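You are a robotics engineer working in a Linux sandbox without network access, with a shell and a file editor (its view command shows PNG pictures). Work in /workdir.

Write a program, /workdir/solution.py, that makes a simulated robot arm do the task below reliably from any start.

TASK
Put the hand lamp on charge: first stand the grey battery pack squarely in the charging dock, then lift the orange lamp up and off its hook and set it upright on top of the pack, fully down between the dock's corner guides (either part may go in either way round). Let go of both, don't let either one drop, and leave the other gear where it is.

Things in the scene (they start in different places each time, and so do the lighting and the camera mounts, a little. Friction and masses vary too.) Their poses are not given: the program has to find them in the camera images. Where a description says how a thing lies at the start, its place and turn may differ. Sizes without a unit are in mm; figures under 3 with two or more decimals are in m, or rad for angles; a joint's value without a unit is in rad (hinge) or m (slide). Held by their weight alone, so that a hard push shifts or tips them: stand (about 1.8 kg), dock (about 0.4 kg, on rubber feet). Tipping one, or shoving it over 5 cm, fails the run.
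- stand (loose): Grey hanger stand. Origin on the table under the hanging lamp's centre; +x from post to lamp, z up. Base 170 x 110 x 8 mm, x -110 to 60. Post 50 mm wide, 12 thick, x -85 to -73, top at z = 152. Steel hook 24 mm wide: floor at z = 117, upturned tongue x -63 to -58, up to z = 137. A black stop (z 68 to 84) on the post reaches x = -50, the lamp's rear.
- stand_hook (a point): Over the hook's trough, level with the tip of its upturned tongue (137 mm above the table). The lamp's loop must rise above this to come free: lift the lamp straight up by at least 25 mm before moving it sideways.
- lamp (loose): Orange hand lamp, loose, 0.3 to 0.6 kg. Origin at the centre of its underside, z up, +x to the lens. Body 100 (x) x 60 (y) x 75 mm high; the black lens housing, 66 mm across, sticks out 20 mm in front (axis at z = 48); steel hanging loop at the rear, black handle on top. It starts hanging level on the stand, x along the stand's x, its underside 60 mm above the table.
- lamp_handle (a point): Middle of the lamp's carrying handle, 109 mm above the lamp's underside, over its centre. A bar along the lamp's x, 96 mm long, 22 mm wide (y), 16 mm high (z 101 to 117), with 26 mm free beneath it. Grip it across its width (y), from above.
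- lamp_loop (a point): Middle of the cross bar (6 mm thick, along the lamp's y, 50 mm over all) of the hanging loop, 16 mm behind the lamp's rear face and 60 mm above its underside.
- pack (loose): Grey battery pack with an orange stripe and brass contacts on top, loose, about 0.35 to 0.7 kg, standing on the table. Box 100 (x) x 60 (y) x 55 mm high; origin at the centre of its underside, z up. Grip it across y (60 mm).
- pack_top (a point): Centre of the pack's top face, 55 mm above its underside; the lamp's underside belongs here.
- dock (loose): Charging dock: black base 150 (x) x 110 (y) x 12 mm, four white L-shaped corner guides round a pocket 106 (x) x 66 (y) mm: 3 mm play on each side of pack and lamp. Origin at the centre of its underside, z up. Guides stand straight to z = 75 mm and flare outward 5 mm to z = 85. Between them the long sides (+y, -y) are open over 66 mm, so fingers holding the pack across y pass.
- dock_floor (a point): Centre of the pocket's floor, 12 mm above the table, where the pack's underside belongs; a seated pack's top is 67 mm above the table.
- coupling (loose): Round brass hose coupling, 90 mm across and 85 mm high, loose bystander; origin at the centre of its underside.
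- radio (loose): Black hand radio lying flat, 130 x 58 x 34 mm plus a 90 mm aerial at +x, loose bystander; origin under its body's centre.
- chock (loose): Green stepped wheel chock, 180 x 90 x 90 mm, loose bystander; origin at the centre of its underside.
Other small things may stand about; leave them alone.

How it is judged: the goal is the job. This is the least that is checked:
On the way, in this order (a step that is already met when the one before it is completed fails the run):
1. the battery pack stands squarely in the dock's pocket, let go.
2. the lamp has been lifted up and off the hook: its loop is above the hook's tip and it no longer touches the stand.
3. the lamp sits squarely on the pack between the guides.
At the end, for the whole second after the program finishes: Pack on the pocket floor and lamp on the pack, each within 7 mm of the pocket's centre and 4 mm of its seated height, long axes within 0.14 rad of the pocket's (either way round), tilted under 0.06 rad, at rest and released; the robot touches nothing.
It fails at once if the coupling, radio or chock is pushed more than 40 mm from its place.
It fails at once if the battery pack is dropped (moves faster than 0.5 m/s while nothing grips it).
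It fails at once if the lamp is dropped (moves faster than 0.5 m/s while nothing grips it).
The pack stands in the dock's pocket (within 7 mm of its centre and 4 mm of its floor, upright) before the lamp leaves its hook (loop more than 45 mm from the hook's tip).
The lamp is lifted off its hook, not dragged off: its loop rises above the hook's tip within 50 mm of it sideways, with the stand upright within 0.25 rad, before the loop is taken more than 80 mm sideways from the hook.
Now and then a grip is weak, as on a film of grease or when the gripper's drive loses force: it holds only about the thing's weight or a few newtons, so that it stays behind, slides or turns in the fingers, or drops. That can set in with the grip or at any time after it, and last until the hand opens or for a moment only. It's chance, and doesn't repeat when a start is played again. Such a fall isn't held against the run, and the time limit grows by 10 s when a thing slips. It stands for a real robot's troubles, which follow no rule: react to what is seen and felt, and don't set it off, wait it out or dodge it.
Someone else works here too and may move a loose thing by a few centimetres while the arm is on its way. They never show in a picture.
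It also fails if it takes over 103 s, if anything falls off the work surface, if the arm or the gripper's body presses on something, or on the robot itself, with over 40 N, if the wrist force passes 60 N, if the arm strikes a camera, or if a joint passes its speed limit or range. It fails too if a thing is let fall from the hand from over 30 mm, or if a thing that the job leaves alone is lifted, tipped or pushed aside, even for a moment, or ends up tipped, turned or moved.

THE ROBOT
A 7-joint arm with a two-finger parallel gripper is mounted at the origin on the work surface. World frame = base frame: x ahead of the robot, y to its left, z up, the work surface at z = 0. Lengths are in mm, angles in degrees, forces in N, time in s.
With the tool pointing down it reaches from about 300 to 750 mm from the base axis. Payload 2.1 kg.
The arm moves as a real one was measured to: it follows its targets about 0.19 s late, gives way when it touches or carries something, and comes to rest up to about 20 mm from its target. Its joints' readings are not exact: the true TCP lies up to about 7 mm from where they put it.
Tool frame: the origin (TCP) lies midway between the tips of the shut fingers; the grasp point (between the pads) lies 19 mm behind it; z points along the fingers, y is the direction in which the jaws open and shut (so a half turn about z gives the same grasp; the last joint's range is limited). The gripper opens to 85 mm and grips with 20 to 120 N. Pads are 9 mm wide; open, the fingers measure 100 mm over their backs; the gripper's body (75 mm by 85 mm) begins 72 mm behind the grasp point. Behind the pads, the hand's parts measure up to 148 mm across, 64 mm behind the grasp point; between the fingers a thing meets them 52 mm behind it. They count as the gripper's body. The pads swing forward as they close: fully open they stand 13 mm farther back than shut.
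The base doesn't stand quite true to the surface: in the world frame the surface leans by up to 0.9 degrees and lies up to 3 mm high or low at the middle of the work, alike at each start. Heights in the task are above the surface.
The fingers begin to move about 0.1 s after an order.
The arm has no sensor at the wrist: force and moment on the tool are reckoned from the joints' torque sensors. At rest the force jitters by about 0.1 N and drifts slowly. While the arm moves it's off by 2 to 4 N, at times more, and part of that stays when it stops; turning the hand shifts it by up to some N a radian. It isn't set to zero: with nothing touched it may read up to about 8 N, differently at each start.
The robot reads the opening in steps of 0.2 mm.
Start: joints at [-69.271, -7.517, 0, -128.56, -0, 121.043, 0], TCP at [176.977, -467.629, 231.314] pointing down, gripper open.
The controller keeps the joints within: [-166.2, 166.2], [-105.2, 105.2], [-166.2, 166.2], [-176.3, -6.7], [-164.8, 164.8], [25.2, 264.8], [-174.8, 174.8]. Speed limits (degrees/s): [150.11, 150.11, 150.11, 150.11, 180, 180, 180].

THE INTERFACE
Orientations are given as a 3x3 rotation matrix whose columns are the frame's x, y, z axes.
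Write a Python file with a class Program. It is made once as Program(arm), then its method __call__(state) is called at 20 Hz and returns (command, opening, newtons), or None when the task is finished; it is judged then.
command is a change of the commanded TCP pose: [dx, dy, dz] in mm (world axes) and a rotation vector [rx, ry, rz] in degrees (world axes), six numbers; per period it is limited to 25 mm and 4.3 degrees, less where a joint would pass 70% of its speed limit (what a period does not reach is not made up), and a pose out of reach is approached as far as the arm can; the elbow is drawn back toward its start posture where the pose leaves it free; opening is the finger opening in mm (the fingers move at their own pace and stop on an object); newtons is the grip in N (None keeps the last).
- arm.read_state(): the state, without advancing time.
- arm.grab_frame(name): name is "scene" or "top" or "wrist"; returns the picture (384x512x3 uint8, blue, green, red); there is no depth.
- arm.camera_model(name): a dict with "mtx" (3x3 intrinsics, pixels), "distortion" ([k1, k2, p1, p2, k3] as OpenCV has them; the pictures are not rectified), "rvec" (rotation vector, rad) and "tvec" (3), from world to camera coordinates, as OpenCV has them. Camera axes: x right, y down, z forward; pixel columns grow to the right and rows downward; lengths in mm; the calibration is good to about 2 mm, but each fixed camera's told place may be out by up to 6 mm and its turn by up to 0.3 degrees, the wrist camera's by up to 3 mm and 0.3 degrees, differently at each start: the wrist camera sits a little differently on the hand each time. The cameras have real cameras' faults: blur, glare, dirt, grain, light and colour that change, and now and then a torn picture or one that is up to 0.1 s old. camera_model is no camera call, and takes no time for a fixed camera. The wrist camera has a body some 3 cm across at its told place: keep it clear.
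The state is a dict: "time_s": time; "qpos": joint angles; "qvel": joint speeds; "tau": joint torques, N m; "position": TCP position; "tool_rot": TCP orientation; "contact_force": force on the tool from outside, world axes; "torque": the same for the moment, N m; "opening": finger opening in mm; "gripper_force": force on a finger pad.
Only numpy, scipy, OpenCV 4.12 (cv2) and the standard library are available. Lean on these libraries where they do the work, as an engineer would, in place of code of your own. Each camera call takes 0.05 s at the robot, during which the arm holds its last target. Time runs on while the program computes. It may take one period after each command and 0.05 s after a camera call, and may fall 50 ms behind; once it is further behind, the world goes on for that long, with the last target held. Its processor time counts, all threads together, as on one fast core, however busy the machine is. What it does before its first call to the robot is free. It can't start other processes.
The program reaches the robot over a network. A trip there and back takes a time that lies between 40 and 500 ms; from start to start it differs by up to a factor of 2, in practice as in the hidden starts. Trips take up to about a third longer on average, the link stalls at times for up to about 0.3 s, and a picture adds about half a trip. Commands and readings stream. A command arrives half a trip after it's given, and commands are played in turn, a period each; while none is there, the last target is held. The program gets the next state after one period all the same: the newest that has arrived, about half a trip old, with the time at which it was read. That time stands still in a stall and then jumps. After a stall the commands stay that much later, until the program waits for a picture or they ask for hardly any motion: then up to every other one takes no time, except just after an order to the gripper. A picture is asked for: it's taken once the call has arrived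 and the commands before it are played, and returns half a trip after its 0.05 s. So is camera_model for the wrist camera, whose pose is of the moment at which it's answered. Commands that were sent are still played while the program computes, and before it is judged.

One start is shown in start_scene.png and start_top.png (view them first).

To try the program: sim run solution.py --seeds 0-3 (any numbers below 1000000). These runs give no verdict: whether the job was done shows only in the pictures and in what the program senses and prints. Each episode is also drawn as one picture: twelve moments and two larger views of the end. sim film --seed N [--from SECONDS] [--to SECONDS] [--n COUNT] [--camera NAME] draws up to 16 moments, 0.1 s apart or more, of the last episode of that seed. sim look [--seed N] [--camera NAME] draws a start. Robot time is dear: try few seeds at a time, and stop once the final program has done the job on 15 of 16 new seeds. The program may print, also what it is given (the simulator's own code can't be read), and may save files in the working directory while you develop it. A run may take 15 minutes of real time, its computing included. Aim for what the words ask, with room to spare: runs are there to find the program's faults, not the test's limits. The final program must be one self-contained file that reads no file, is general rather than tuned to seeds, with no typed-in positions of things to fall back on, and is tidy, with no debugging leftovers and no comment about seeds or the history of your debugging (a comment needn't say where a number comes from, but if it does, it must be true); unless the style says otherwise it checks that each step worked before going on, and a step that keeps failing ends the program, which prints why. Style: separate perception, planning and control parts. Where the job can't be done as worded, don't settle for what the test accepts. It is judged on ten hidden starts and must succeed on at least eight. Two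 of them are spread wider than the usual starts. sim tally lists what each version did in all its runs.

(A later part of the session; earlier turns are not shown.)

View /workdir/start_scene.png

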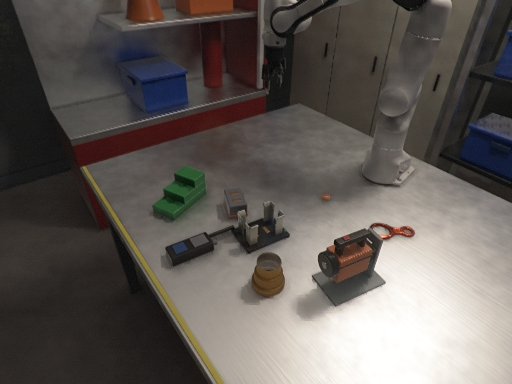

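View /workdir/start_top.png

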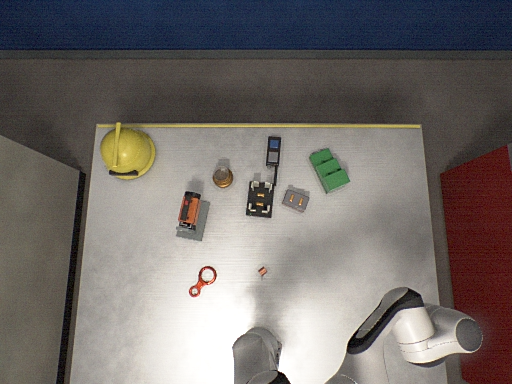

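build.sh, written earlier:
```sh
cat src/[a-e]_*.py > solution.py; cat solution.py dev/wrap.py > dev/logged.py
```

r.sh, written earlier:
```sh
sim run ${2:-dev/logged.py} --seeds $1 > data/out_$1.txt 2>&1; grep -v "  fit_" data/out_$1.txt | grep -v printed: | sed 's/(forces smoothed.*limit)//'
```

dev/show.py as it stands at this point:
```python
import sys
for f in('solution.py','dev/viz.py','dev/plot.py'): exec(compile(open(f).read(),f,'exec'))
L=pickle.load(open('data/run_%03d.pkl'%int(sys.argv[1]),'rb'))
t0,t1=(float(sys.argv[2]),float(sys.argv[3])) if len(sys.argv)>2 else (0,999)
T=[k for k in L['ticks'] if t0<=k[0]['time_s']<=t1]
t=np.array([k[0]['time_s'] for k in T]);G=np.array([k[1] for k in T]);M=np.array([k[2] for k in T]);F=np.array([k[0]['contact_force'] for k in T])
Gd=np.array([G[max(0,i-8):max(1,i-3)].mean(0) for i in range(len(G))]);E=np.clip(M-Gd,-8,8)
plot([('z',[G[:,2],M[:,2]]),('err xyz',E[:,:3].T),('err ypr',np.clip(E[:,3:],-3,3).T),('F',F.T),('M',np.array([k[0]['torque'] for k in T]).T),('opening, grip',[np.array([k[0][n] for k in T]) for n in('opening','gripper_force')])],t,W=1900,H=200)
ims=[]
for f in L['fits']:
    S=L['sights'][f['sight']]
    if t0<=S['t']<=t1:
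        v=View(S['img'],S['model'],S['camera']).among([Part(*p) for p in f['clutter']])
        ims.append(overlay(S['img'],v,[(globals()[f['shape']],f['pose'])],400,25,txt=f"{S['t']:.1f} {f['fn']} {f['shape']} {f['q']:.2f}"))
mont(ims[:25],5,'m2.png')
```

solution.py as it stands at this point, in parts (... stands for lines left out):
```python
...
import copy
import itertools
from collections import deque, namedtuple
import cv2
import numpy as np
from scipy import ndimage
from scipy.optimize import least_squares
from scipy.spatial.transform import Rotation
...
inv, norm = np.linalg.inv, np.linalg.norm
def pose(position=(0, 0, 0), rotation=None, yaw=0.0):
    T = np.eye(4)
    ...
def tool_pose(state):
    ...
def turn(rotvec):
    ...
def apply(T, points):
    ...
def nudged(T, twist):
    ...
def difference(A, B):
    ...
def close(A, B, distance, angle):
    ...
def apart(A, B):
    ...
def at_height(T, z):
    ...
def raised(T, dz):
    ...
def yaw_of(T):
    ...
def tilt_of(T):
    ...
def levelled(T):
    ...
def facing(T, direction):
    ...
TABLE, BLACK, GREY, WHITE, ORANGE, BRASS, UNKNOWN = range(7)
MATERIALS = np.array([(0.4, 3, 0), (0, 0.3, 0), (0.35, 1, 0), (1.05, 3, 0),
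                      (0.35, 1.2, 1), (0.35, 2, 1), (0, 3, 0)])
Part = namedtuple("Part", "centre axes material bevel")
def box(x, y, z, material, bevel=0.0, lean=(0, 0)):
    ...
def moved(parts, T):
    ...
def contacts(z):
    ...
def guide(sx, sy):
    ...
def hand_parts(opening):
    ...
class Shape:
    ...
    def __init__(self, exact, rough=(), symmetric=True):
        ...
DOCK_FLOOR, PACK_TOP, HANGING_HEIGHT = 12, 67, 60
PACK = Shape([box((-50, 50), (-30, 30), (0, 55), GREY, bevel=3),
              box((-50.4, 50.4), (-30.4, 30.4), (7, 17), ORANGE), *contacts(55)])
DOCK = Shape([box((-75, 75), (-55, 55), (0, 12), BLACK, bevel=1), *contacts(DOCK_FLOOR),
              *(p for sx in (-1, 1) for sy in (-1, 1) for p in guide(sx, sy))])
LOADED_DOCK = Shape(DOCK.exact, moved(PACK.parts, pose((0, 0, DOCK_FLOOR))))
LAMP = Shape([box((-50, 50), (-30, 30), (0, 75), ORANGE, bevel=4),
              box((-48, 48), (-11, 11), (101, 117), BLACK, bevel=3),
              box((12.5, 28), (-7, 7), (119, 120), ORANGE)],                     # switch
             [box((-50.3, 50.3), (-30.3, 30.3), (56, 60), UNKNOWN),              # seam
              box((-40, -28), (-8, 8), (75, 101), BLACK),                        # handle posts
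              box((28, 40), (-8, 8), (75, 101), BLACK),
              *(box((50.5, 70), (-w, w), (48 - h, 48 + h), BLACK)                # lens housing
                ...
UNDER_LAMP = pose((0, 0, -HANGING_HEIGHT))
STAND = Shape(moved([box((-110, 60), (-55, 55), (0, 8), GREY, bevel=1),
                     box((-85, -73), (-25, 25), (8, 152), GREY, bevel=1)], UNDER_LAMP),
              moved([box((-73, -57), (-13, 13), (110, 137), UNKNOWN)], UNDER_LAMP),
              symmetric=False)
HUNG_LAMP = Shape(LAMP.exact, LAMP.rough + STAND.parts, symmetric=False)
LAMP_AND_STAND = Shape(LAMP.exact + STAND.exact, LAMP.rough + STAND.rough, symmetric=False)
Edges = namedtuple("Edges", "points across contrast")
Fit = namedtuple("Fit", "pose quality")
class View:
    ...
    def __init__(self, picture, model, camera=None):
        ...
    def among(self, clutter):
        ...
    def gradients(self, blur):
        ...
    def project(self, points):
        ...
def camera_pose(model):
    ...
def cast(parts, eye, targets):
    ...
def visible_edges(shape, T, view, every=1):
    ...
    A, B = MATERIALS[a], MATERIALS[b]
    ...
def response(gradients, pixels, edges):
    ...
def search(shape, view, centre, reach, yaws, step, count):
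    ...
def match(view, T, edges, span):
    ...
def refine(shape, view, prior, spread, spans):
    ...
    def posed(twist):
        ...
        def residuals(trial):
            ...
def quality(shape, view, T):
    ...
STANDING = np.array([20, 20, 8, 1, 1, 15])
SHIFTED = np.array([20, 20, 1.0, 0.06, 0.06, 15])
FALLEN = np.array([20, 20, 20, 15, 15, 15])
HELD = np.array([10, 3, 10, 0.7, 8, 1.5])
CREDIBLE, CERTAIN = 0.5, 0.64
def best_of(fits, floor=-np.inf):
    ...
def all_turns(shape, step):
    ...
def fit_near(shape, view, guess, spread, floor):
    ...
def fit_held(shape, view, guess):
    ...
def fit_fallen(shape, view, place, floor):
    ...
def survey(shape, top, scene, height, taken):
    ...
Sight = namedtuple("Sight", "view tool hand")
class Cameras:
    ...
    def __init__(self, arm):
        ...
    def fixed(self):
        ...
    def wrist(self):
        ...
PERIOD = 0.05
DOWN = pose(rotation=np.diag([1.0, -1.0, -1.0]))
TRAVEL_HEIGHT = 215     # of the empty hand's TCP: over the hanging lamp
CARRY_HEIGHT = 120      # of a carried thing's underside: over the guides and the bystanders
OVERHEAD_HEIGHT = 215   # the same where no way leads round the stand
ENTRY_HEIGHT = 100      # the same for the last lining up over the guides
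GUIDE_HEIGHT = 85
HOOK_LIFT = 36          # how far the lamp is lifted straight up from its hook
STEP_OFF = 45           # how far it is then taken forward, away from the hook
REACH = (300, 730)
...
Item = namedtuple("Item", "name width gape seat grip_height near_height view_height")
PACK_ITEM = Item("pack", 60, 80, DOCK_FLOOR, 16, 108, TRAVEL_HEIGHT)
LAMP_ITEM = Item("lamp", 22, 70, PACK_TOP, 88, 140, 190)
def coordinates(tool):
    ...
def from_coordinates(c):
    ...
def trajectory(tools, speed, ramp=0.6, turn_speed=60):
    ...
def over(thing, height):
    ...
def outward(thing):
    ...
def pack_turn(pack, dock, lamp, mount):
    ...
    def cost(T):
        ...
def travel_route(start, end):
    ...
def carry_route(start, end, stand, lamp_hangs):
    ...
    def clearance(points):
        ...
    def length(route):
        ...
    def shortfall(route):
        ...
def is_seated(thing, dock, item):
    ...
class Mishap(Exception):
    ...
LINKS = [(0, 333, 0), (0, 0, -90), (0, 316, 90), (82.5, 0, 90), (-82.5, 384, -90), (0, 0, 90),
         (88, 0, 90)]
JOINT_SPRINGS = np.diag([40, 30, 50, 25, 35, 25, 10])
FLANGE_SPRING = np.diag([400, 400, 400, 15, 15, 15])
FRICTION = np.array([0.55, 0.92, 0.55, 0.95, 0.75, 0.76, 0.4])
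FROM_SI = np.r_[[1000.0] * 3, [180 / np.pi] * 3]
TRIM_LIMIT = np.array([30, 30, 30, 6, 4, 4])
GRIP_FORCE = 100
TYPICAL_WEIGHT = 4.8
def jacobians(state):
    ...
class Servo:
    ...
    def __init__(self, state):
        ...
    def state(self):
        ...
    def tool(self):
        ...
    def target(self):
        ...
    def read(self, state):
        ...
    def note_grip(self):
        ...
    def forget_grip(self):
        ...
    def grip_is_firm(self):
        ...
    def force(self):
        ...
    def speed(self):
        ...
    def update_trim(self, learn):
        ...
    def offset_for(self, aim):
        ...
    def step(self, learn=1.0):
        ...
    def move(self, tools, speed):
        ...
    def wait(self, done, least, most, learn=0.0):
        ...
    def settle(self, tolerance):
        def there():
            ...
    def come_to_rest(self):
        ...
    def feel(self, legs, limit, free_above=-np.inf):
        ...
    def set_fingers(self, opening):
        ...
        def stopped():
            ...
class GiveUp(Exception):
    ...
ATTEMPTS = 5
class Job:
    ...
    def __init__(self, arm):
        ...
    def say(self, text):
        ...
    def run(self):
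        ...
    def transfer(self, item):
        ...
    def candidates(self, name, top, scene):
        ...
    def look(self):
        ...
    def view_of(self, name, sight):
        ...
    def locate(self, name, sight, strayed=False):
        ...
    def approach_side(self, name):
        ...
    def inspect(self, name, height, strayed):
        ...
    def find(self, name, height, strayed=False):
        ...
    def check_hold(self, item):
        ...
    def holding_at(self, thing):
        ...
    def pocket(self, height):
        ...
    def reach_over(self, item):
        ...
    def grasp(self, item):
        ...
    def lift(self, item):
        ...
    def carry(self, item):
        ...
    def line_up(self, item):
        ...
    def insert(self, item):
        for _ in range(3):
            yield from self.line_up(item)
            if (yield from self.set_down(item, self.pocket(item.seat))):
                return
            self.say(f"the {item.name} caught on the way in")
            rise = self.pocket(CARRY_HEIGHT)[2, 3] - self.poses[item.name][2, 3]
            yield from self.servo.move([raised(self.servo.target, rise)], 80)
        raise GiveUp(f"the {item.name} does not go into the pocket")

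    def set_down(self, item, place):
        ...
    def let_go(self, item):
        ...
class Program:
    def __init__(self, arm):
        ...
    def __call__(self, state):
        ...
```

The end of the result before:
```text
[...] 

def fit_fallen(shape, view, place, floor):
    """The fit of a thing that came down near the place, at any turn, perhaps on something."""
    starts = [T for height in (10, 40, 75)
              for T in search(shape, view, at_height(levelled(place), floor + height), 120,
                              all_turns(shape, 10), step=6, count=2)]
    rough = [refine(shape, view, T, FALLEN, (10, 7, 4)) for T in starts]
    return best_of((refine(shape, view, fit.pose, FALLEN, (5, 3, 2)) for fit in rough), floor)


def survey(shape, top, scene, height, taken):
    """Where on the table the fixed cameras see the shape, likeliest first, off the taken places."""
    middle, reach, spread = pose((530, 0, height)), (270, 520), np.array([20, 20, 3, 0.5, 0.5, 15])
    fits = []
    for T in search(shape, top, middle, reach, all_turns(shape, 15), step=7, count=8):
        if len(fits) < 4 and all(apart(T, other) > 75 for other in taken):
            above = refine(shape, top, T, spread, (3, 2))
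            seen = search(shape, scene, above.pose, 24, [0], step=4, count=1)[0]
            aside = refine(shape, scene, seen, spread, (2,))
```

```bash
cd /workdir; md5sum solution.py; sh r.sh 100-107 solution.py
```

```text
37a6a223d4d29c78315795444e8a56c7  solution.py
seed 100: ran (49.67 s, 2.08 s of it while the program computed)
  peaks : {'wrist_N': 14.07, 'joint_speed': 0.21}
     26.2 s  the pack is seated, 0.5, 1.6 mm off the pocket's centre at a height of 16.0 mm
     33.2 s  the grip on the lamp is weak
     47.9 s  the lamp is seated, -2.3, 0.2 mm off the pocket's centre at a height of 68.6 mm
     47.9 s  done: the lamp is on charge
seed 101: ran (51.26 s, 2.46 s of it while the program computed)
  peaks : {'wrist_N': 12.64, 'joint_speed': 0.3}
     27.2 s  the pack is seated, -0.2, -1.7 mm off the pocket's centre at a height of 15.1 mm
     49.5 s  the lamp is seated, 2.5, -0.5 mm off the pocket's centre at a height of 68.1 mm
     49.5 s  done: the lamp is on charge
seed 102: ran (49.83 s, 1.97 s of it while the program computed)
  peaks : {'wrist_N': 13.47, 'joint_speed': 0.25}; upsets: ['pack was moved 26 mm at 7.3 s']
     28.4 s  the pack is seated, -1.6, 2.3 mm off the pocket's centre at a height of 13.7 mm
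     47.9 s  the lamp is seated, -2.6, -1.2 mm off the pocket's centre at a height of 67.8 mm
     47.9 s  done: the lamp is on charge
seed 103: ran (48.98 s, 2.62 s of it while the program computed)
  peaks : {'wrist_N': 15.09, 'joint_speed': 0.51}; upsets: ['pack was moved 18 mm at 3.0 s']
     26.4 s  the pack is seated, -1.4, 1.3 mm off the pocket's centre at a height of 13.4 mm
     47.1 s  the lamp is seated, -2.9, -0.2 mm off the pocket's centre at a height of 65.7 mm
     47.1 s  done: the lamp is on charge
seed 104: ran (49.81 s, 2.67 s of it while the program computed)
  peaks : {'wrist_N': 16.96, 'joint_speed': 0.46}
     15.8 s  the pack stirs in the fingers
     28.1 s  the pack is seated, 0.7, -2.3 mm off the pocket's centre at a height of 14.9 mm
     48.0 s  the lamp is seated, 2.5, -0.2 mm off the pocket's centre at a height of 69.5 mm
     48.0 s  done: the lamp is on charge
seed 105: ran (54.11 s, 2.42 s of it while the program computed)
  peaks : {'wrist_N': 10.04, 'joint_speed': 0.38}; upsets: ['pack was moved 29 mm at 9.8 s']
     32.9 s  the pack is seated, -3.9, -1.1 mm off the pocket's centre at a height of 14.5 mm
     52.3 s  the lamp is seated, 2.0, -1.1 mm off the pocket's centre at a height of 69.1 mm
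     52.3 s  done: the lamp is on charge
seed 106: ran (43.26 s, 1.57 s of it while the program computed)
  peaks : {'wrist_N': 12.33, 'joint_speed': 0.52}
     24.2 s  the pack caught on the way in
     32.1 s  the pack caught on the way in
     39.8 s  the pack caught on the way in
     41.9 s  giving up: the pack does not go into the pocket
seed 107: ran (47.29 s, 2.35 s of it while the program computed)
  peaks : {'wrist_N': 13.51, 'joint_speed': 0.35}
     24.8 s  the pack is seated, -1.7, 1.7 mm off the pocket's centre at a height of 11.7 mm
     45.6 s  the lamp is seated, -2.7, 0.7 mm off the pocket's centre at a height of 67.3 mm
     45.6 s  done: the lamp is on charge
seed 100 drawn, picture: /workdir/pics/film_45_100.png
seed 101 drawn, picture: /workdir/pics/film_45_101.png
seed 102 drawn, picture: /workdir/pics/film_45_102.png
seed 103 drawn, picture: /workdir/pics/film_45_103.png
seed 104 drawn, picture: /workdir/pics/film_45_104.png
seed 105 drawn, picture: /workdir/pics/film_45_105.png
seed 106 drawn, picture: /workdir/pics/film_45_106.png
seed 107 drawn, picture: /workdir/pics/film_45_107.png
8 run
```

```bash
cd /workdir; sim film --seed 106 --from 5 --to 25 --n 16 --camera wrist;  sim film --seed 106 --from 20 --to 25 --n 6 --camera scene
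```

View /workdir/pics/film_45_106.png

View /workdir/pics/part_3_106.png

```text
picture: /workdir/pics/part_3_106.png
picture: /workdir/pics/part_4_106.png
```

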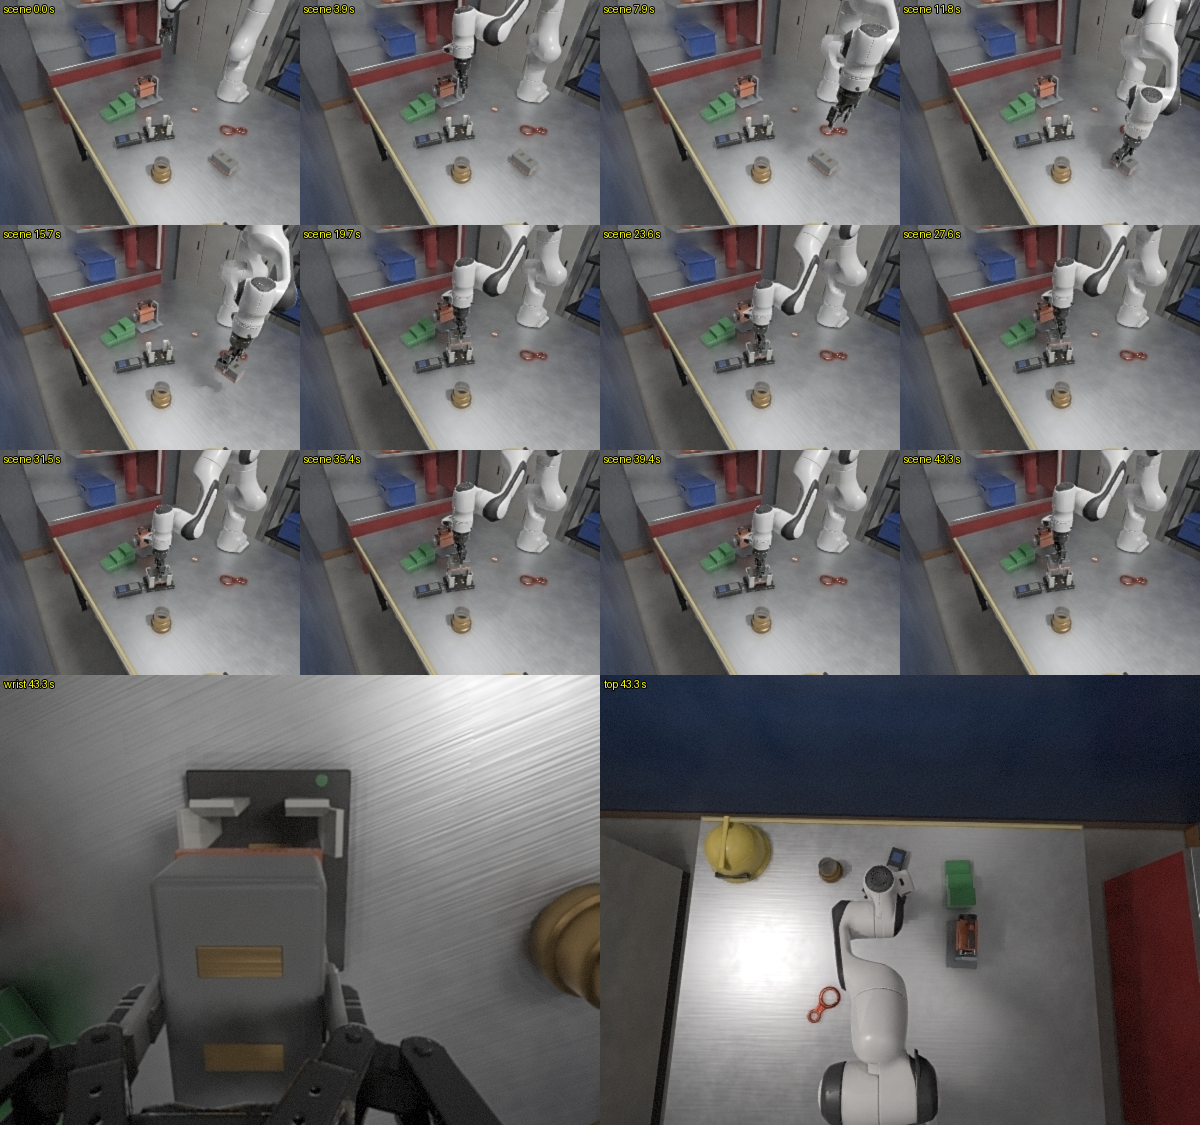

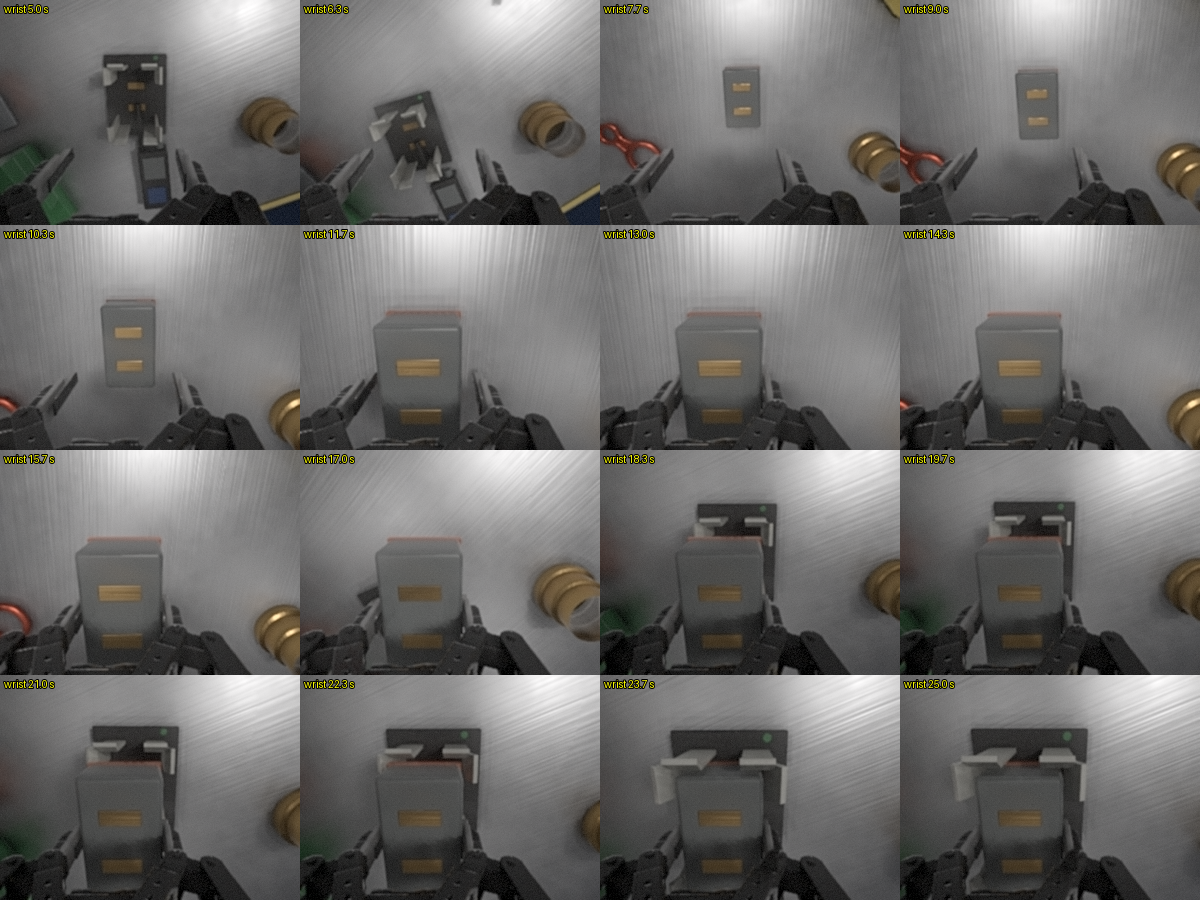

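```bash
cd /workdir; sim run dev/logged.py --seeds 106 | cut -c1-150 | tee a.txt; id=$(grep -o 'run_[0-9]*' a.txt | cut -c5-); python3 dev/show.py $id 17 34; python3 - <<E
for f in('solution.py','dev/viz.py'): exec(open(f).read())
L=pickle.load(open('data/run_$id.pkl','rb'));S=L['sights'][0];f=L['fits'][0]
v=View(S['img'],S['model'],S['camera'])
a=overlay(S['img'],v,[(DOCK,f['pose'])],900,70)
n,im,m=L['fixed'][1]; b=overlay(cv2.undistort(im,m['mtx'],m['distortion']),View(im,m),[(DOCK,f['pose'])],900,45)
mont([a,b],2,'m2.png')
E
```

View /workdir/m2.png

View /workdir/m.png

```text
seed 106: ran (42.1 s, 1.57 s of it while the program computed)
  peaks (forces smoothed over 0.04 s; joint_speed as a share of its limit): {'wrist_N': 12.74, 'joint_speed': 0.51}
  printed:
    /workdir/data/run_40536.pkl
      5.3    fit_near DOCK q=0.93 [598.9  13.8   0.5   0.8   1.2 159. ] in tool [  -0.1   -1.3 -211.1    0.2    0.8 -179. ] 0.23s
      8.1    fit_near PACK q=0.95 [486.1 344.5  -3.3  -1.1   1.   93.2] in tool [  -3.5    8.8 -217.7   -1.     0.6 -178.4] 0.12s
      9.8    fit_near PACK q=0.90 [485.2 344.9  -2.7  -1.6   1.5  93.6] in tool [  -1.     0.7 -105.2   -0.9    0.3 -179.7] 0.12s
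     12.9    fit_held PACK q=0.91 [488.7 346.9  -1.4  -2.3   0.9  94. ] in tool [  -1.6    1.2  -17.    -0.3   -1.  -179.9] 0.02s
     15.1    fit_held PACK q=0.92 [489.3 347.7 120.5  -2.    0.4  93.6] in tool [  -1.7    1.2  -16.8   -0.3   -0.9 -179.9] 0.02s
     18.7    fit_held PACK q=0.83 [595.1  18.7 121.2   0.9   0.5 158.9] in tool [ -2.3   1.  -16.5  -0.   -1.4 179.9] 0.02s
     18.7    fit_near DOCK q=0.80 [598.5  15.8   1.3   0.8   1.2 158.9] in tool [  -2.     1.4 -136.5   -0.1   -0.7  179.9] 0.17s
     23.4    fit_held PACK q=0.79 [599.7  16.1  26.1   0.9   2.  158.8] in tool [ -2.    0.5 -16.4   0.5  -1.1 179.6] 0.02s
     23.2 s  the pack caught on the way in
     25.9    fit_held PACK q=0.84 [600.   15.4 112.7   0.7   1.4 158.9] in tool [ -2.3   1.1 -16.5  -0.1  -1.4 179.9] 0.02s
     25.9    fit_near DOCK q=0.87 [598.4  16.    1.4   0.8   1.2 158.9] in tool [  -9.4    2.5 -127.5    0.    -1.5  180. ] 0.21s
     31.2    fit_held PACK q=0.78 [599.6  15.5  26.1   1.1   1.8 158.5] in tool [ -1.9   0.6 -16.5   0.4  -1.  179.5] 0.02s
     31.1 s  the pack caught on the way in
     33.8    fit_held PACK q=0.85 [600.1  15.4 116.2   0.7   1.5 158.5] in tool [ -2.2   1.  -16.6  -0.   -1.3 179.9] 0.02s
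     33.8    fit_near DOCK q=0.85 [598.3  15.9   1.6   0.8   1.2 158.9] in tool [  -9.6    2.3 -130.9    0.    -1.6 -179.7] 0.21s
     38.9    fit_held PACK q=0.77 [599.5  15.5  26.2   1.2   1.8 158.6] in tool [ -2.    0.5 -16.5   0.5  -1.  179.5] 0.02s
     38.7 s  the pack caught on the way in
     40.7 s  giving up: the pack does not go into the pocket
seed 106 drawn, picture: /workdir/pics/film_46_106.png
1 run
```

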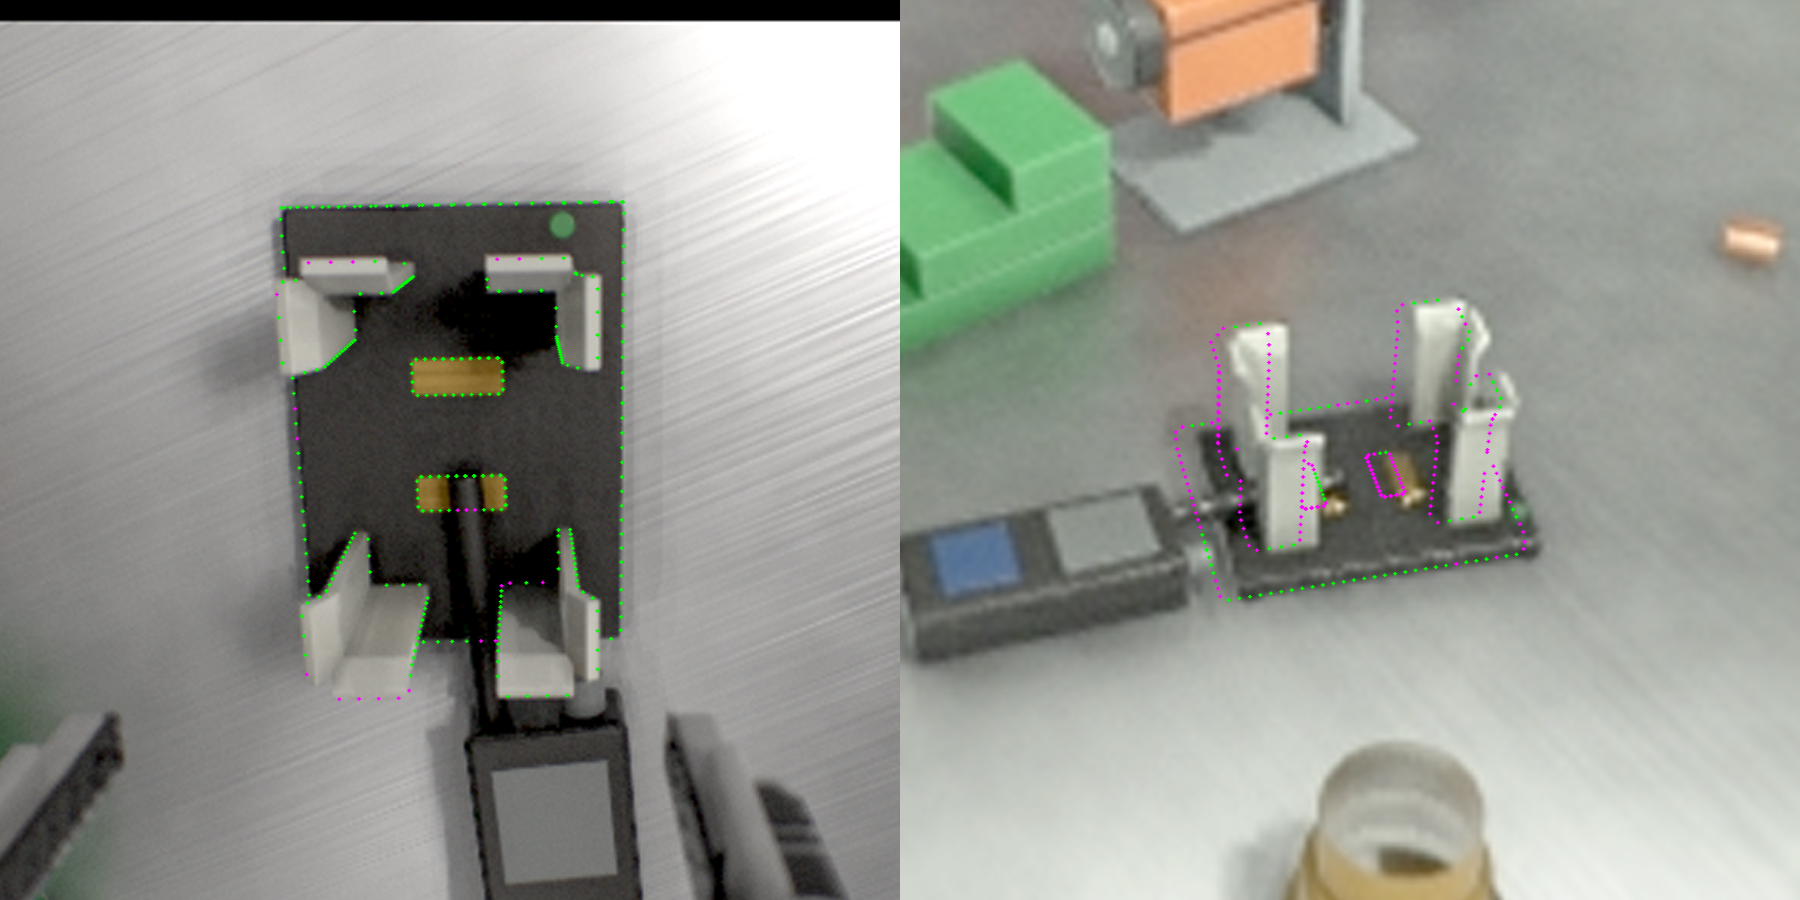

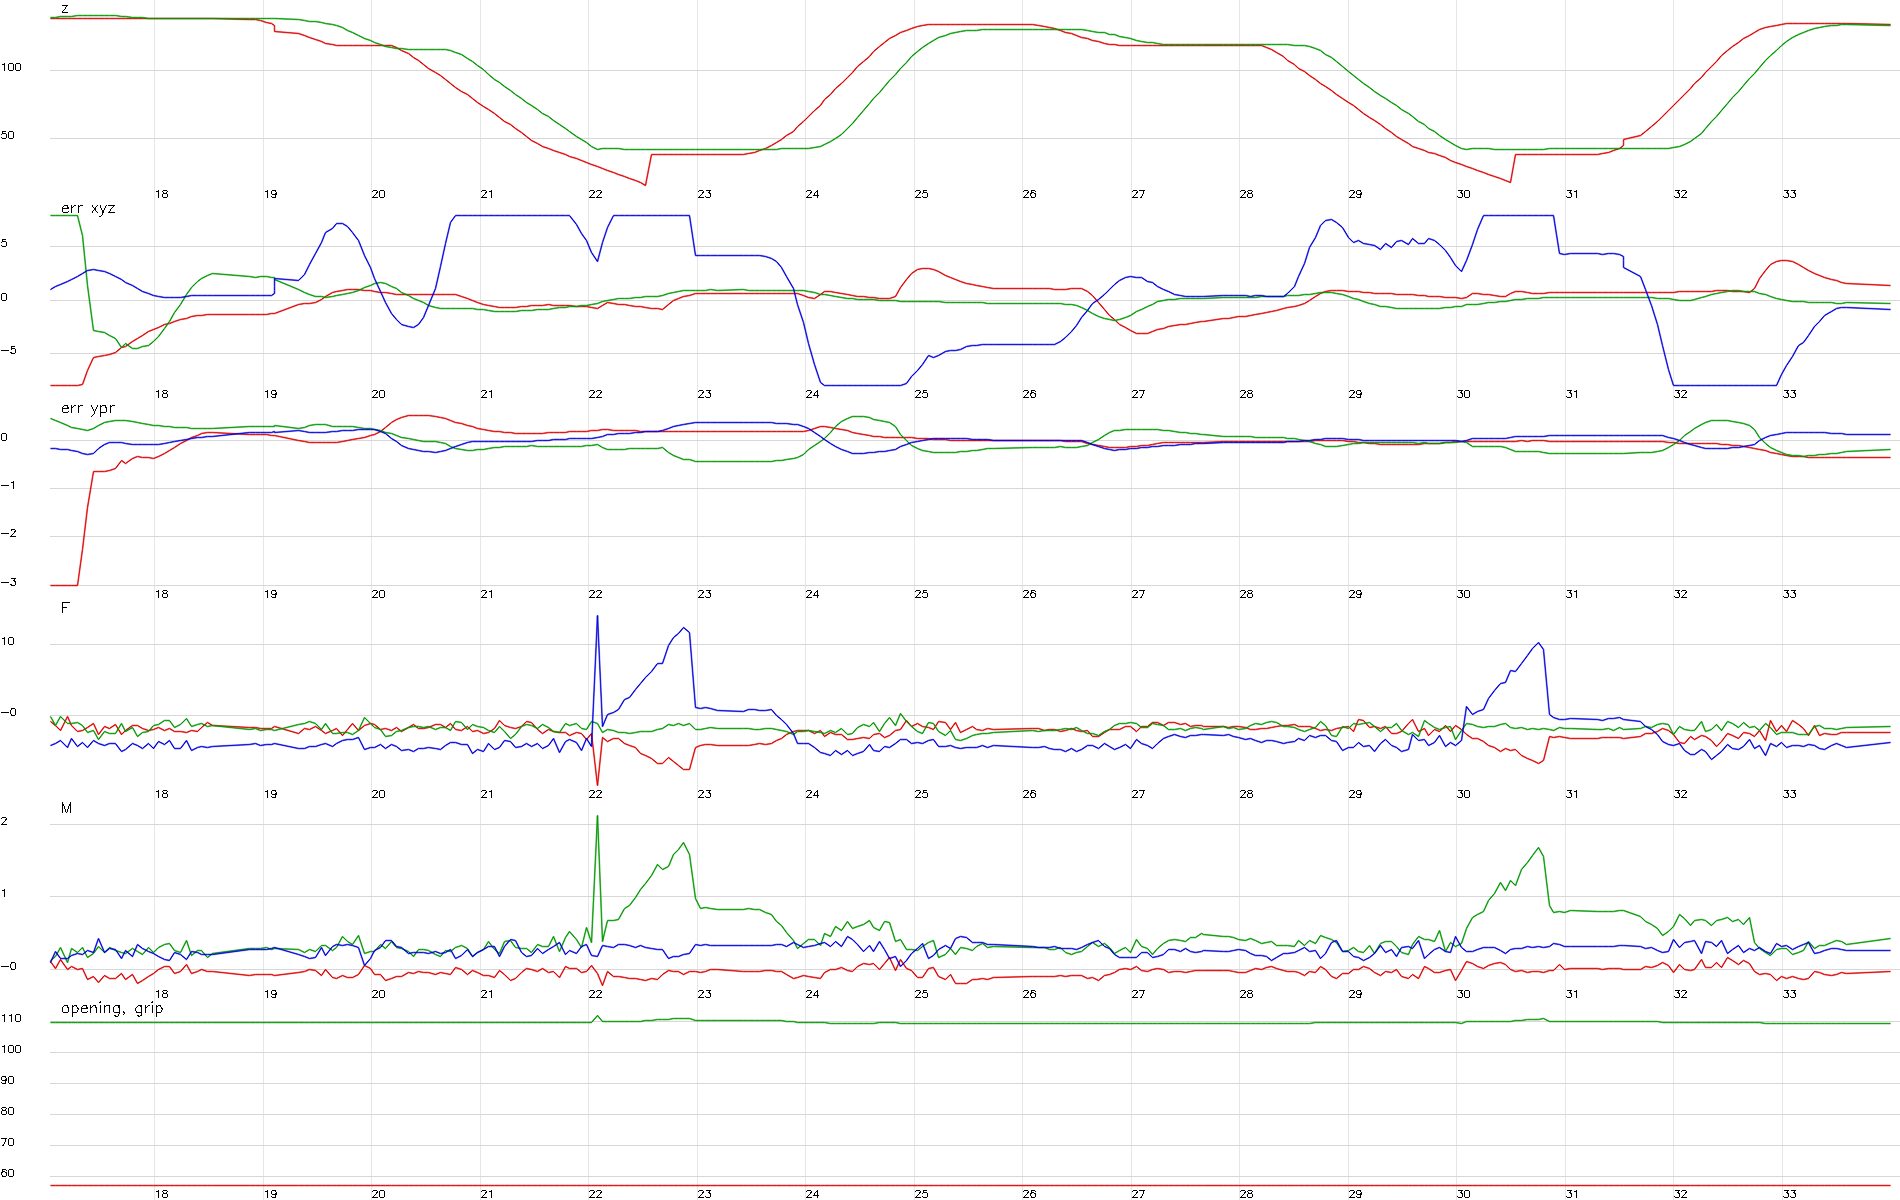

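```bash
cd /workdir; rm -f l.txt; for s in $(seq 500 547); do sim look --seed $s --camera top | cut -d' ' -f2 >> l.txt; done; python3 -c "
import cv2,numpy as np
im=[cv2.imread(f.strip())[105:285,130:400] for f in open('l.txt')]
for i,m in enumerate(im): cv2.putText(m,str(500+i),(2,175),0,.4,(0,0,255))
cv2.imwrite('m.png',cv2.resize(np.vstack([np.hstack(im[i:i+6]) for i in range(0,48,6)]),None,fx=1.2,fy=1.2))"
```

View /workdir/m.png

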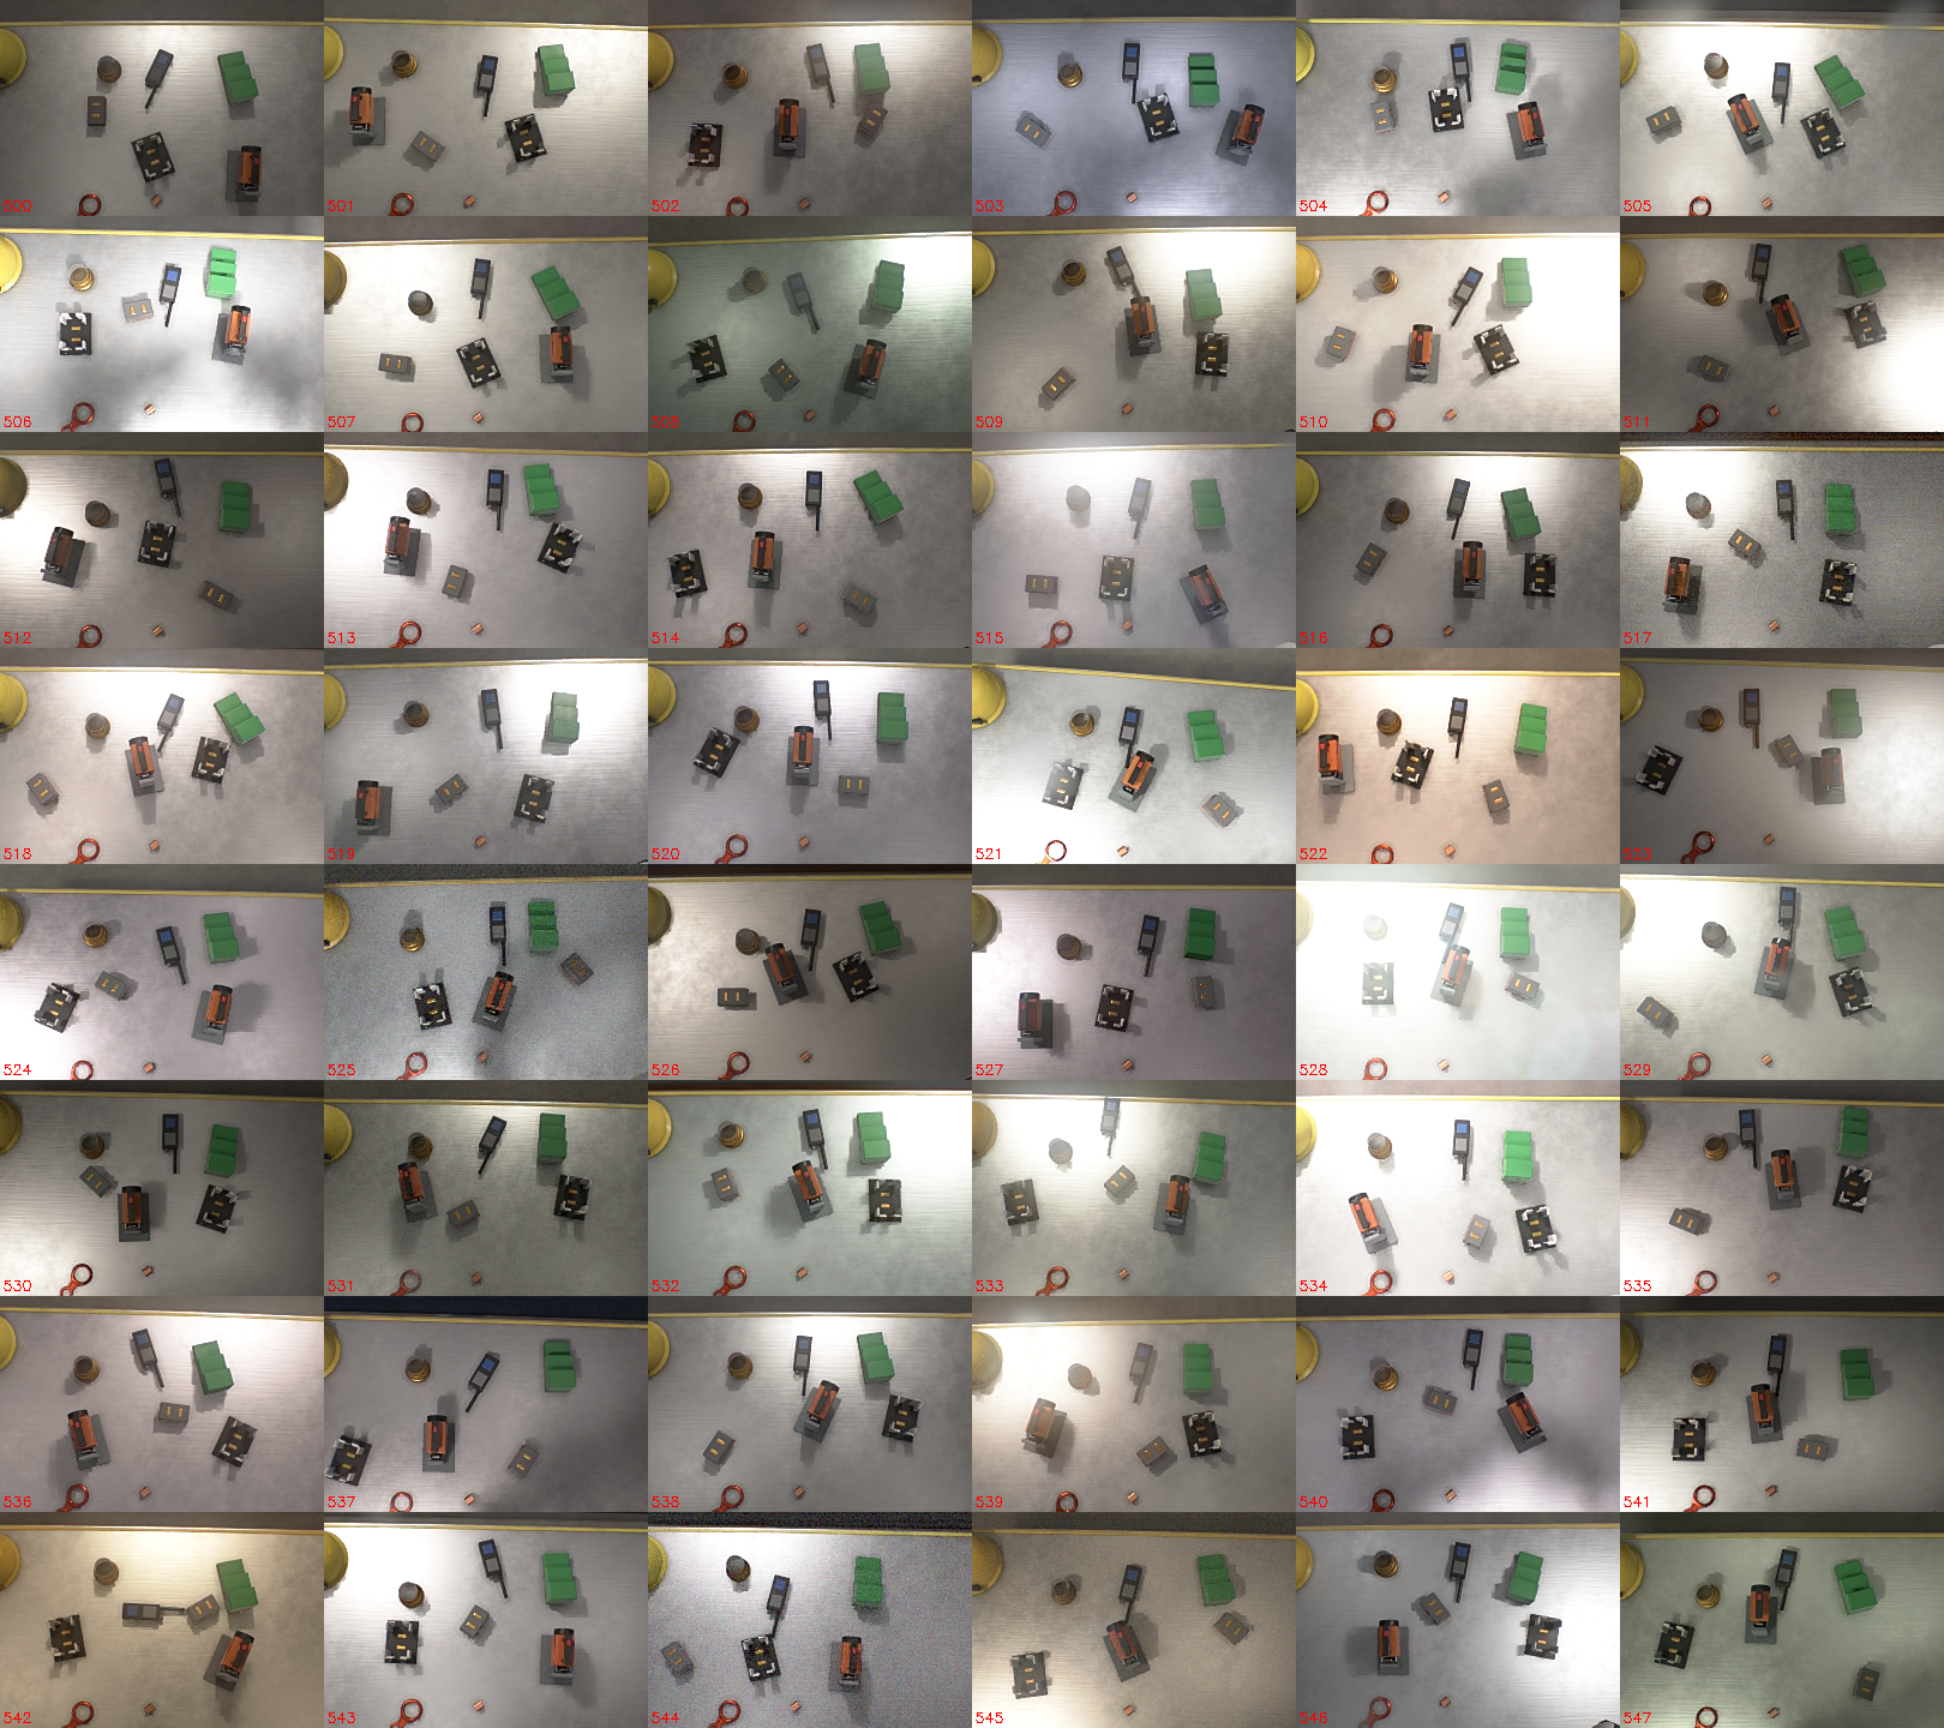

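```bash
cd /workdir; python3 - <<'E'
exec(open('dev/ed.py').read())
edit('src/e_job.py',
('''            self.say(f"the {item.name} caught on the way in")
            rise = self.pocket(CARRY_HEIGHT)[2, 3] - self.poses[item.name][2, 3]
            yield from self.servo.move([raised(self.servo.target, rise)], 80)
        raise GiveUp(f"the {item.name} does not go into the pocket")
''','''            short = self.poses[item.name][2, 3] - self.pocket(item.seat)[2, 3]
            self.say(f"the {item.name} stops {short:.0f} mm short of its seat")
            rise = CARRY_HEIGHT - item.seat - short
            yield from self.servo.move([raised(self.servo.target, rise)], 80)
        raise GiveUp(f"the {item.name} does not go down; something may be lying in the pocket")
'''))
E
sh build.sh; md5sum solution.py; sh r.sh 528,521,523,530,542,525,502,511 solution.py
```

```text
5d949d41edeff90a85b8c080994c2892  solution.py
seed 528: ran (54.47 s, 2.44 s of it while the program computed)
  peaks : {'wrist_N': 14.12, 'joint_speed': 0.44}
     31.9 s  the pack is seated, 1.3, -0.4 mm off the pocket's centre at a height of 13.8 mm
     52.6 s  the lamp is seated, 2.4, -0.8 mm off the pocket's centre at a height of 68.5 mm
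     52.6 s  done: the lamp is on charge
seed 521: ran (53.03 s, 2.2 s of it while the program computed)
  peaks : {'wrist_N': 12.59, 'joint_speed': 0.41}
     16.9 s  the pack stirs in the fingers
     31.4 s  the pack is seated, -2.5, 1.6 mm off the pocket's centre at a height of 12.8 mm
     51.1 s  the lamp is seated, -3.0, -0.3 mm off the pocket's centre at a height of 66.3 mm
     51.1 s  done: the lamp is on charge
seed 523: ran (57.83 s, 2.09 s of it while the program computed)
  peaks : {'wrist_N': 13.27, 'joint_speed': 0.42}
     32.0 s  the pack is seated, 1.7, 1.0 mm off the pocket's centre at a height of 15.2 mm
     55.8 s  the lamp is seated, -2.6, -1.5 mm off the pocket's centre at a height of 67.9 mm
     55.8 s  done: the lamp is on charge
seed 530: ran (47.65 s, 2.07 s of it while the program computed)
  peaks : {'wrist_N': 9.61, 'joint_speed': 0.22}; upsets: ['pack was moved 17 mm at 5.8 s']
     27.5 s  the pack is seated, 0.1, 2.5 mm off the pocket's centre at a height of 13.9 mm
     45.9 s  the lamp is seated, -2.1, 0.4 mm off the pocket's centre at a height of 68.8 mm
     45.9 s  done: the lamp is on charge
seed 542: ran (63.9 s, 2.94 s of it while the program computed)
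  peaks : {'wrist_N': 12.99, 'joint_speed': 0.3}
     29.6 s  the pack is seated, -0.5, -2.1 mm off the pocket's centre at a height of 15.4 mm
     39.5 s  lamp: it slipped out of the fingers
     62.1 s  the lamp is seated, 2.4, -0.7 mm off the pocket's centre at a height of 68.9 mm
     62.1 s  done: the lamp is on charge
seed 525: ran (50.02 s, 1.93 s of it while the program computed)
  peaks : {'wrist_N': 13.79, 'joint_speed': 0.31}
     29.0 s  the pack is seated, 1.4, -1.7 mm off the pocket's centre at a height of 14.1 mm
     48.1 s  the lamp is seated, 2.5, -0.7 mm off the pocket's centre at a height of 67.3 mm
     48.1 s  done: the lamp is on charge
seed 502: ran (51.4 s, 2.12 s of it while the program computed)
  peaks : {'wrist_N': 14.11, 'joint_speed': 0.32}; upsets: ['pack was moved 20 mm at 8.0 s']
     30.3 s  the pack is seated, 0.6, -0.5 mm off the pocket's centre at a height of 15.6 mm
     49.6 s  the lamp is seated, 2.5, -0.2 mm off the pocket's centre at a height of 68.8 mm
     49.6 s  done: the lamp is on charge
seed 511: ran (50.58 s, 2.48 s of it while the program computed)
  peaks : {'wrist_N': 13.32, 'joint_speed': 0.33}
     28.9 s  the pack is seated, -1.1, -0.2 mm off the pocket's centre at a height of 13.7 mm
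     48.8 s  the lamp is seated, 2.3, 0.1 mm off the pocket's centre at a height of 68.3 mm
     48.8 s  done: the lamp is on charge
seed 502 drawn, picture: /workdir/pics/film_54_502.png
seed 511 drawn, picture: /workdir/pics/film_54_511.png
seed 521 drawn, picture: /workdir/pics/film_54_521.png
seed 523 drawn, picture: /workdir/pics/film_54_523.png
seed 525 drawn, picture: /workdir/pics/film_54_525.png
seed 528 drawn, picture: /workdir/pics/film_54_528.png
seed 530 drawn, picture: /workdir/pics/film_54_530.png
seed 542 drawn, picture: /workdir/pics/film_54_542.png
8 run
```

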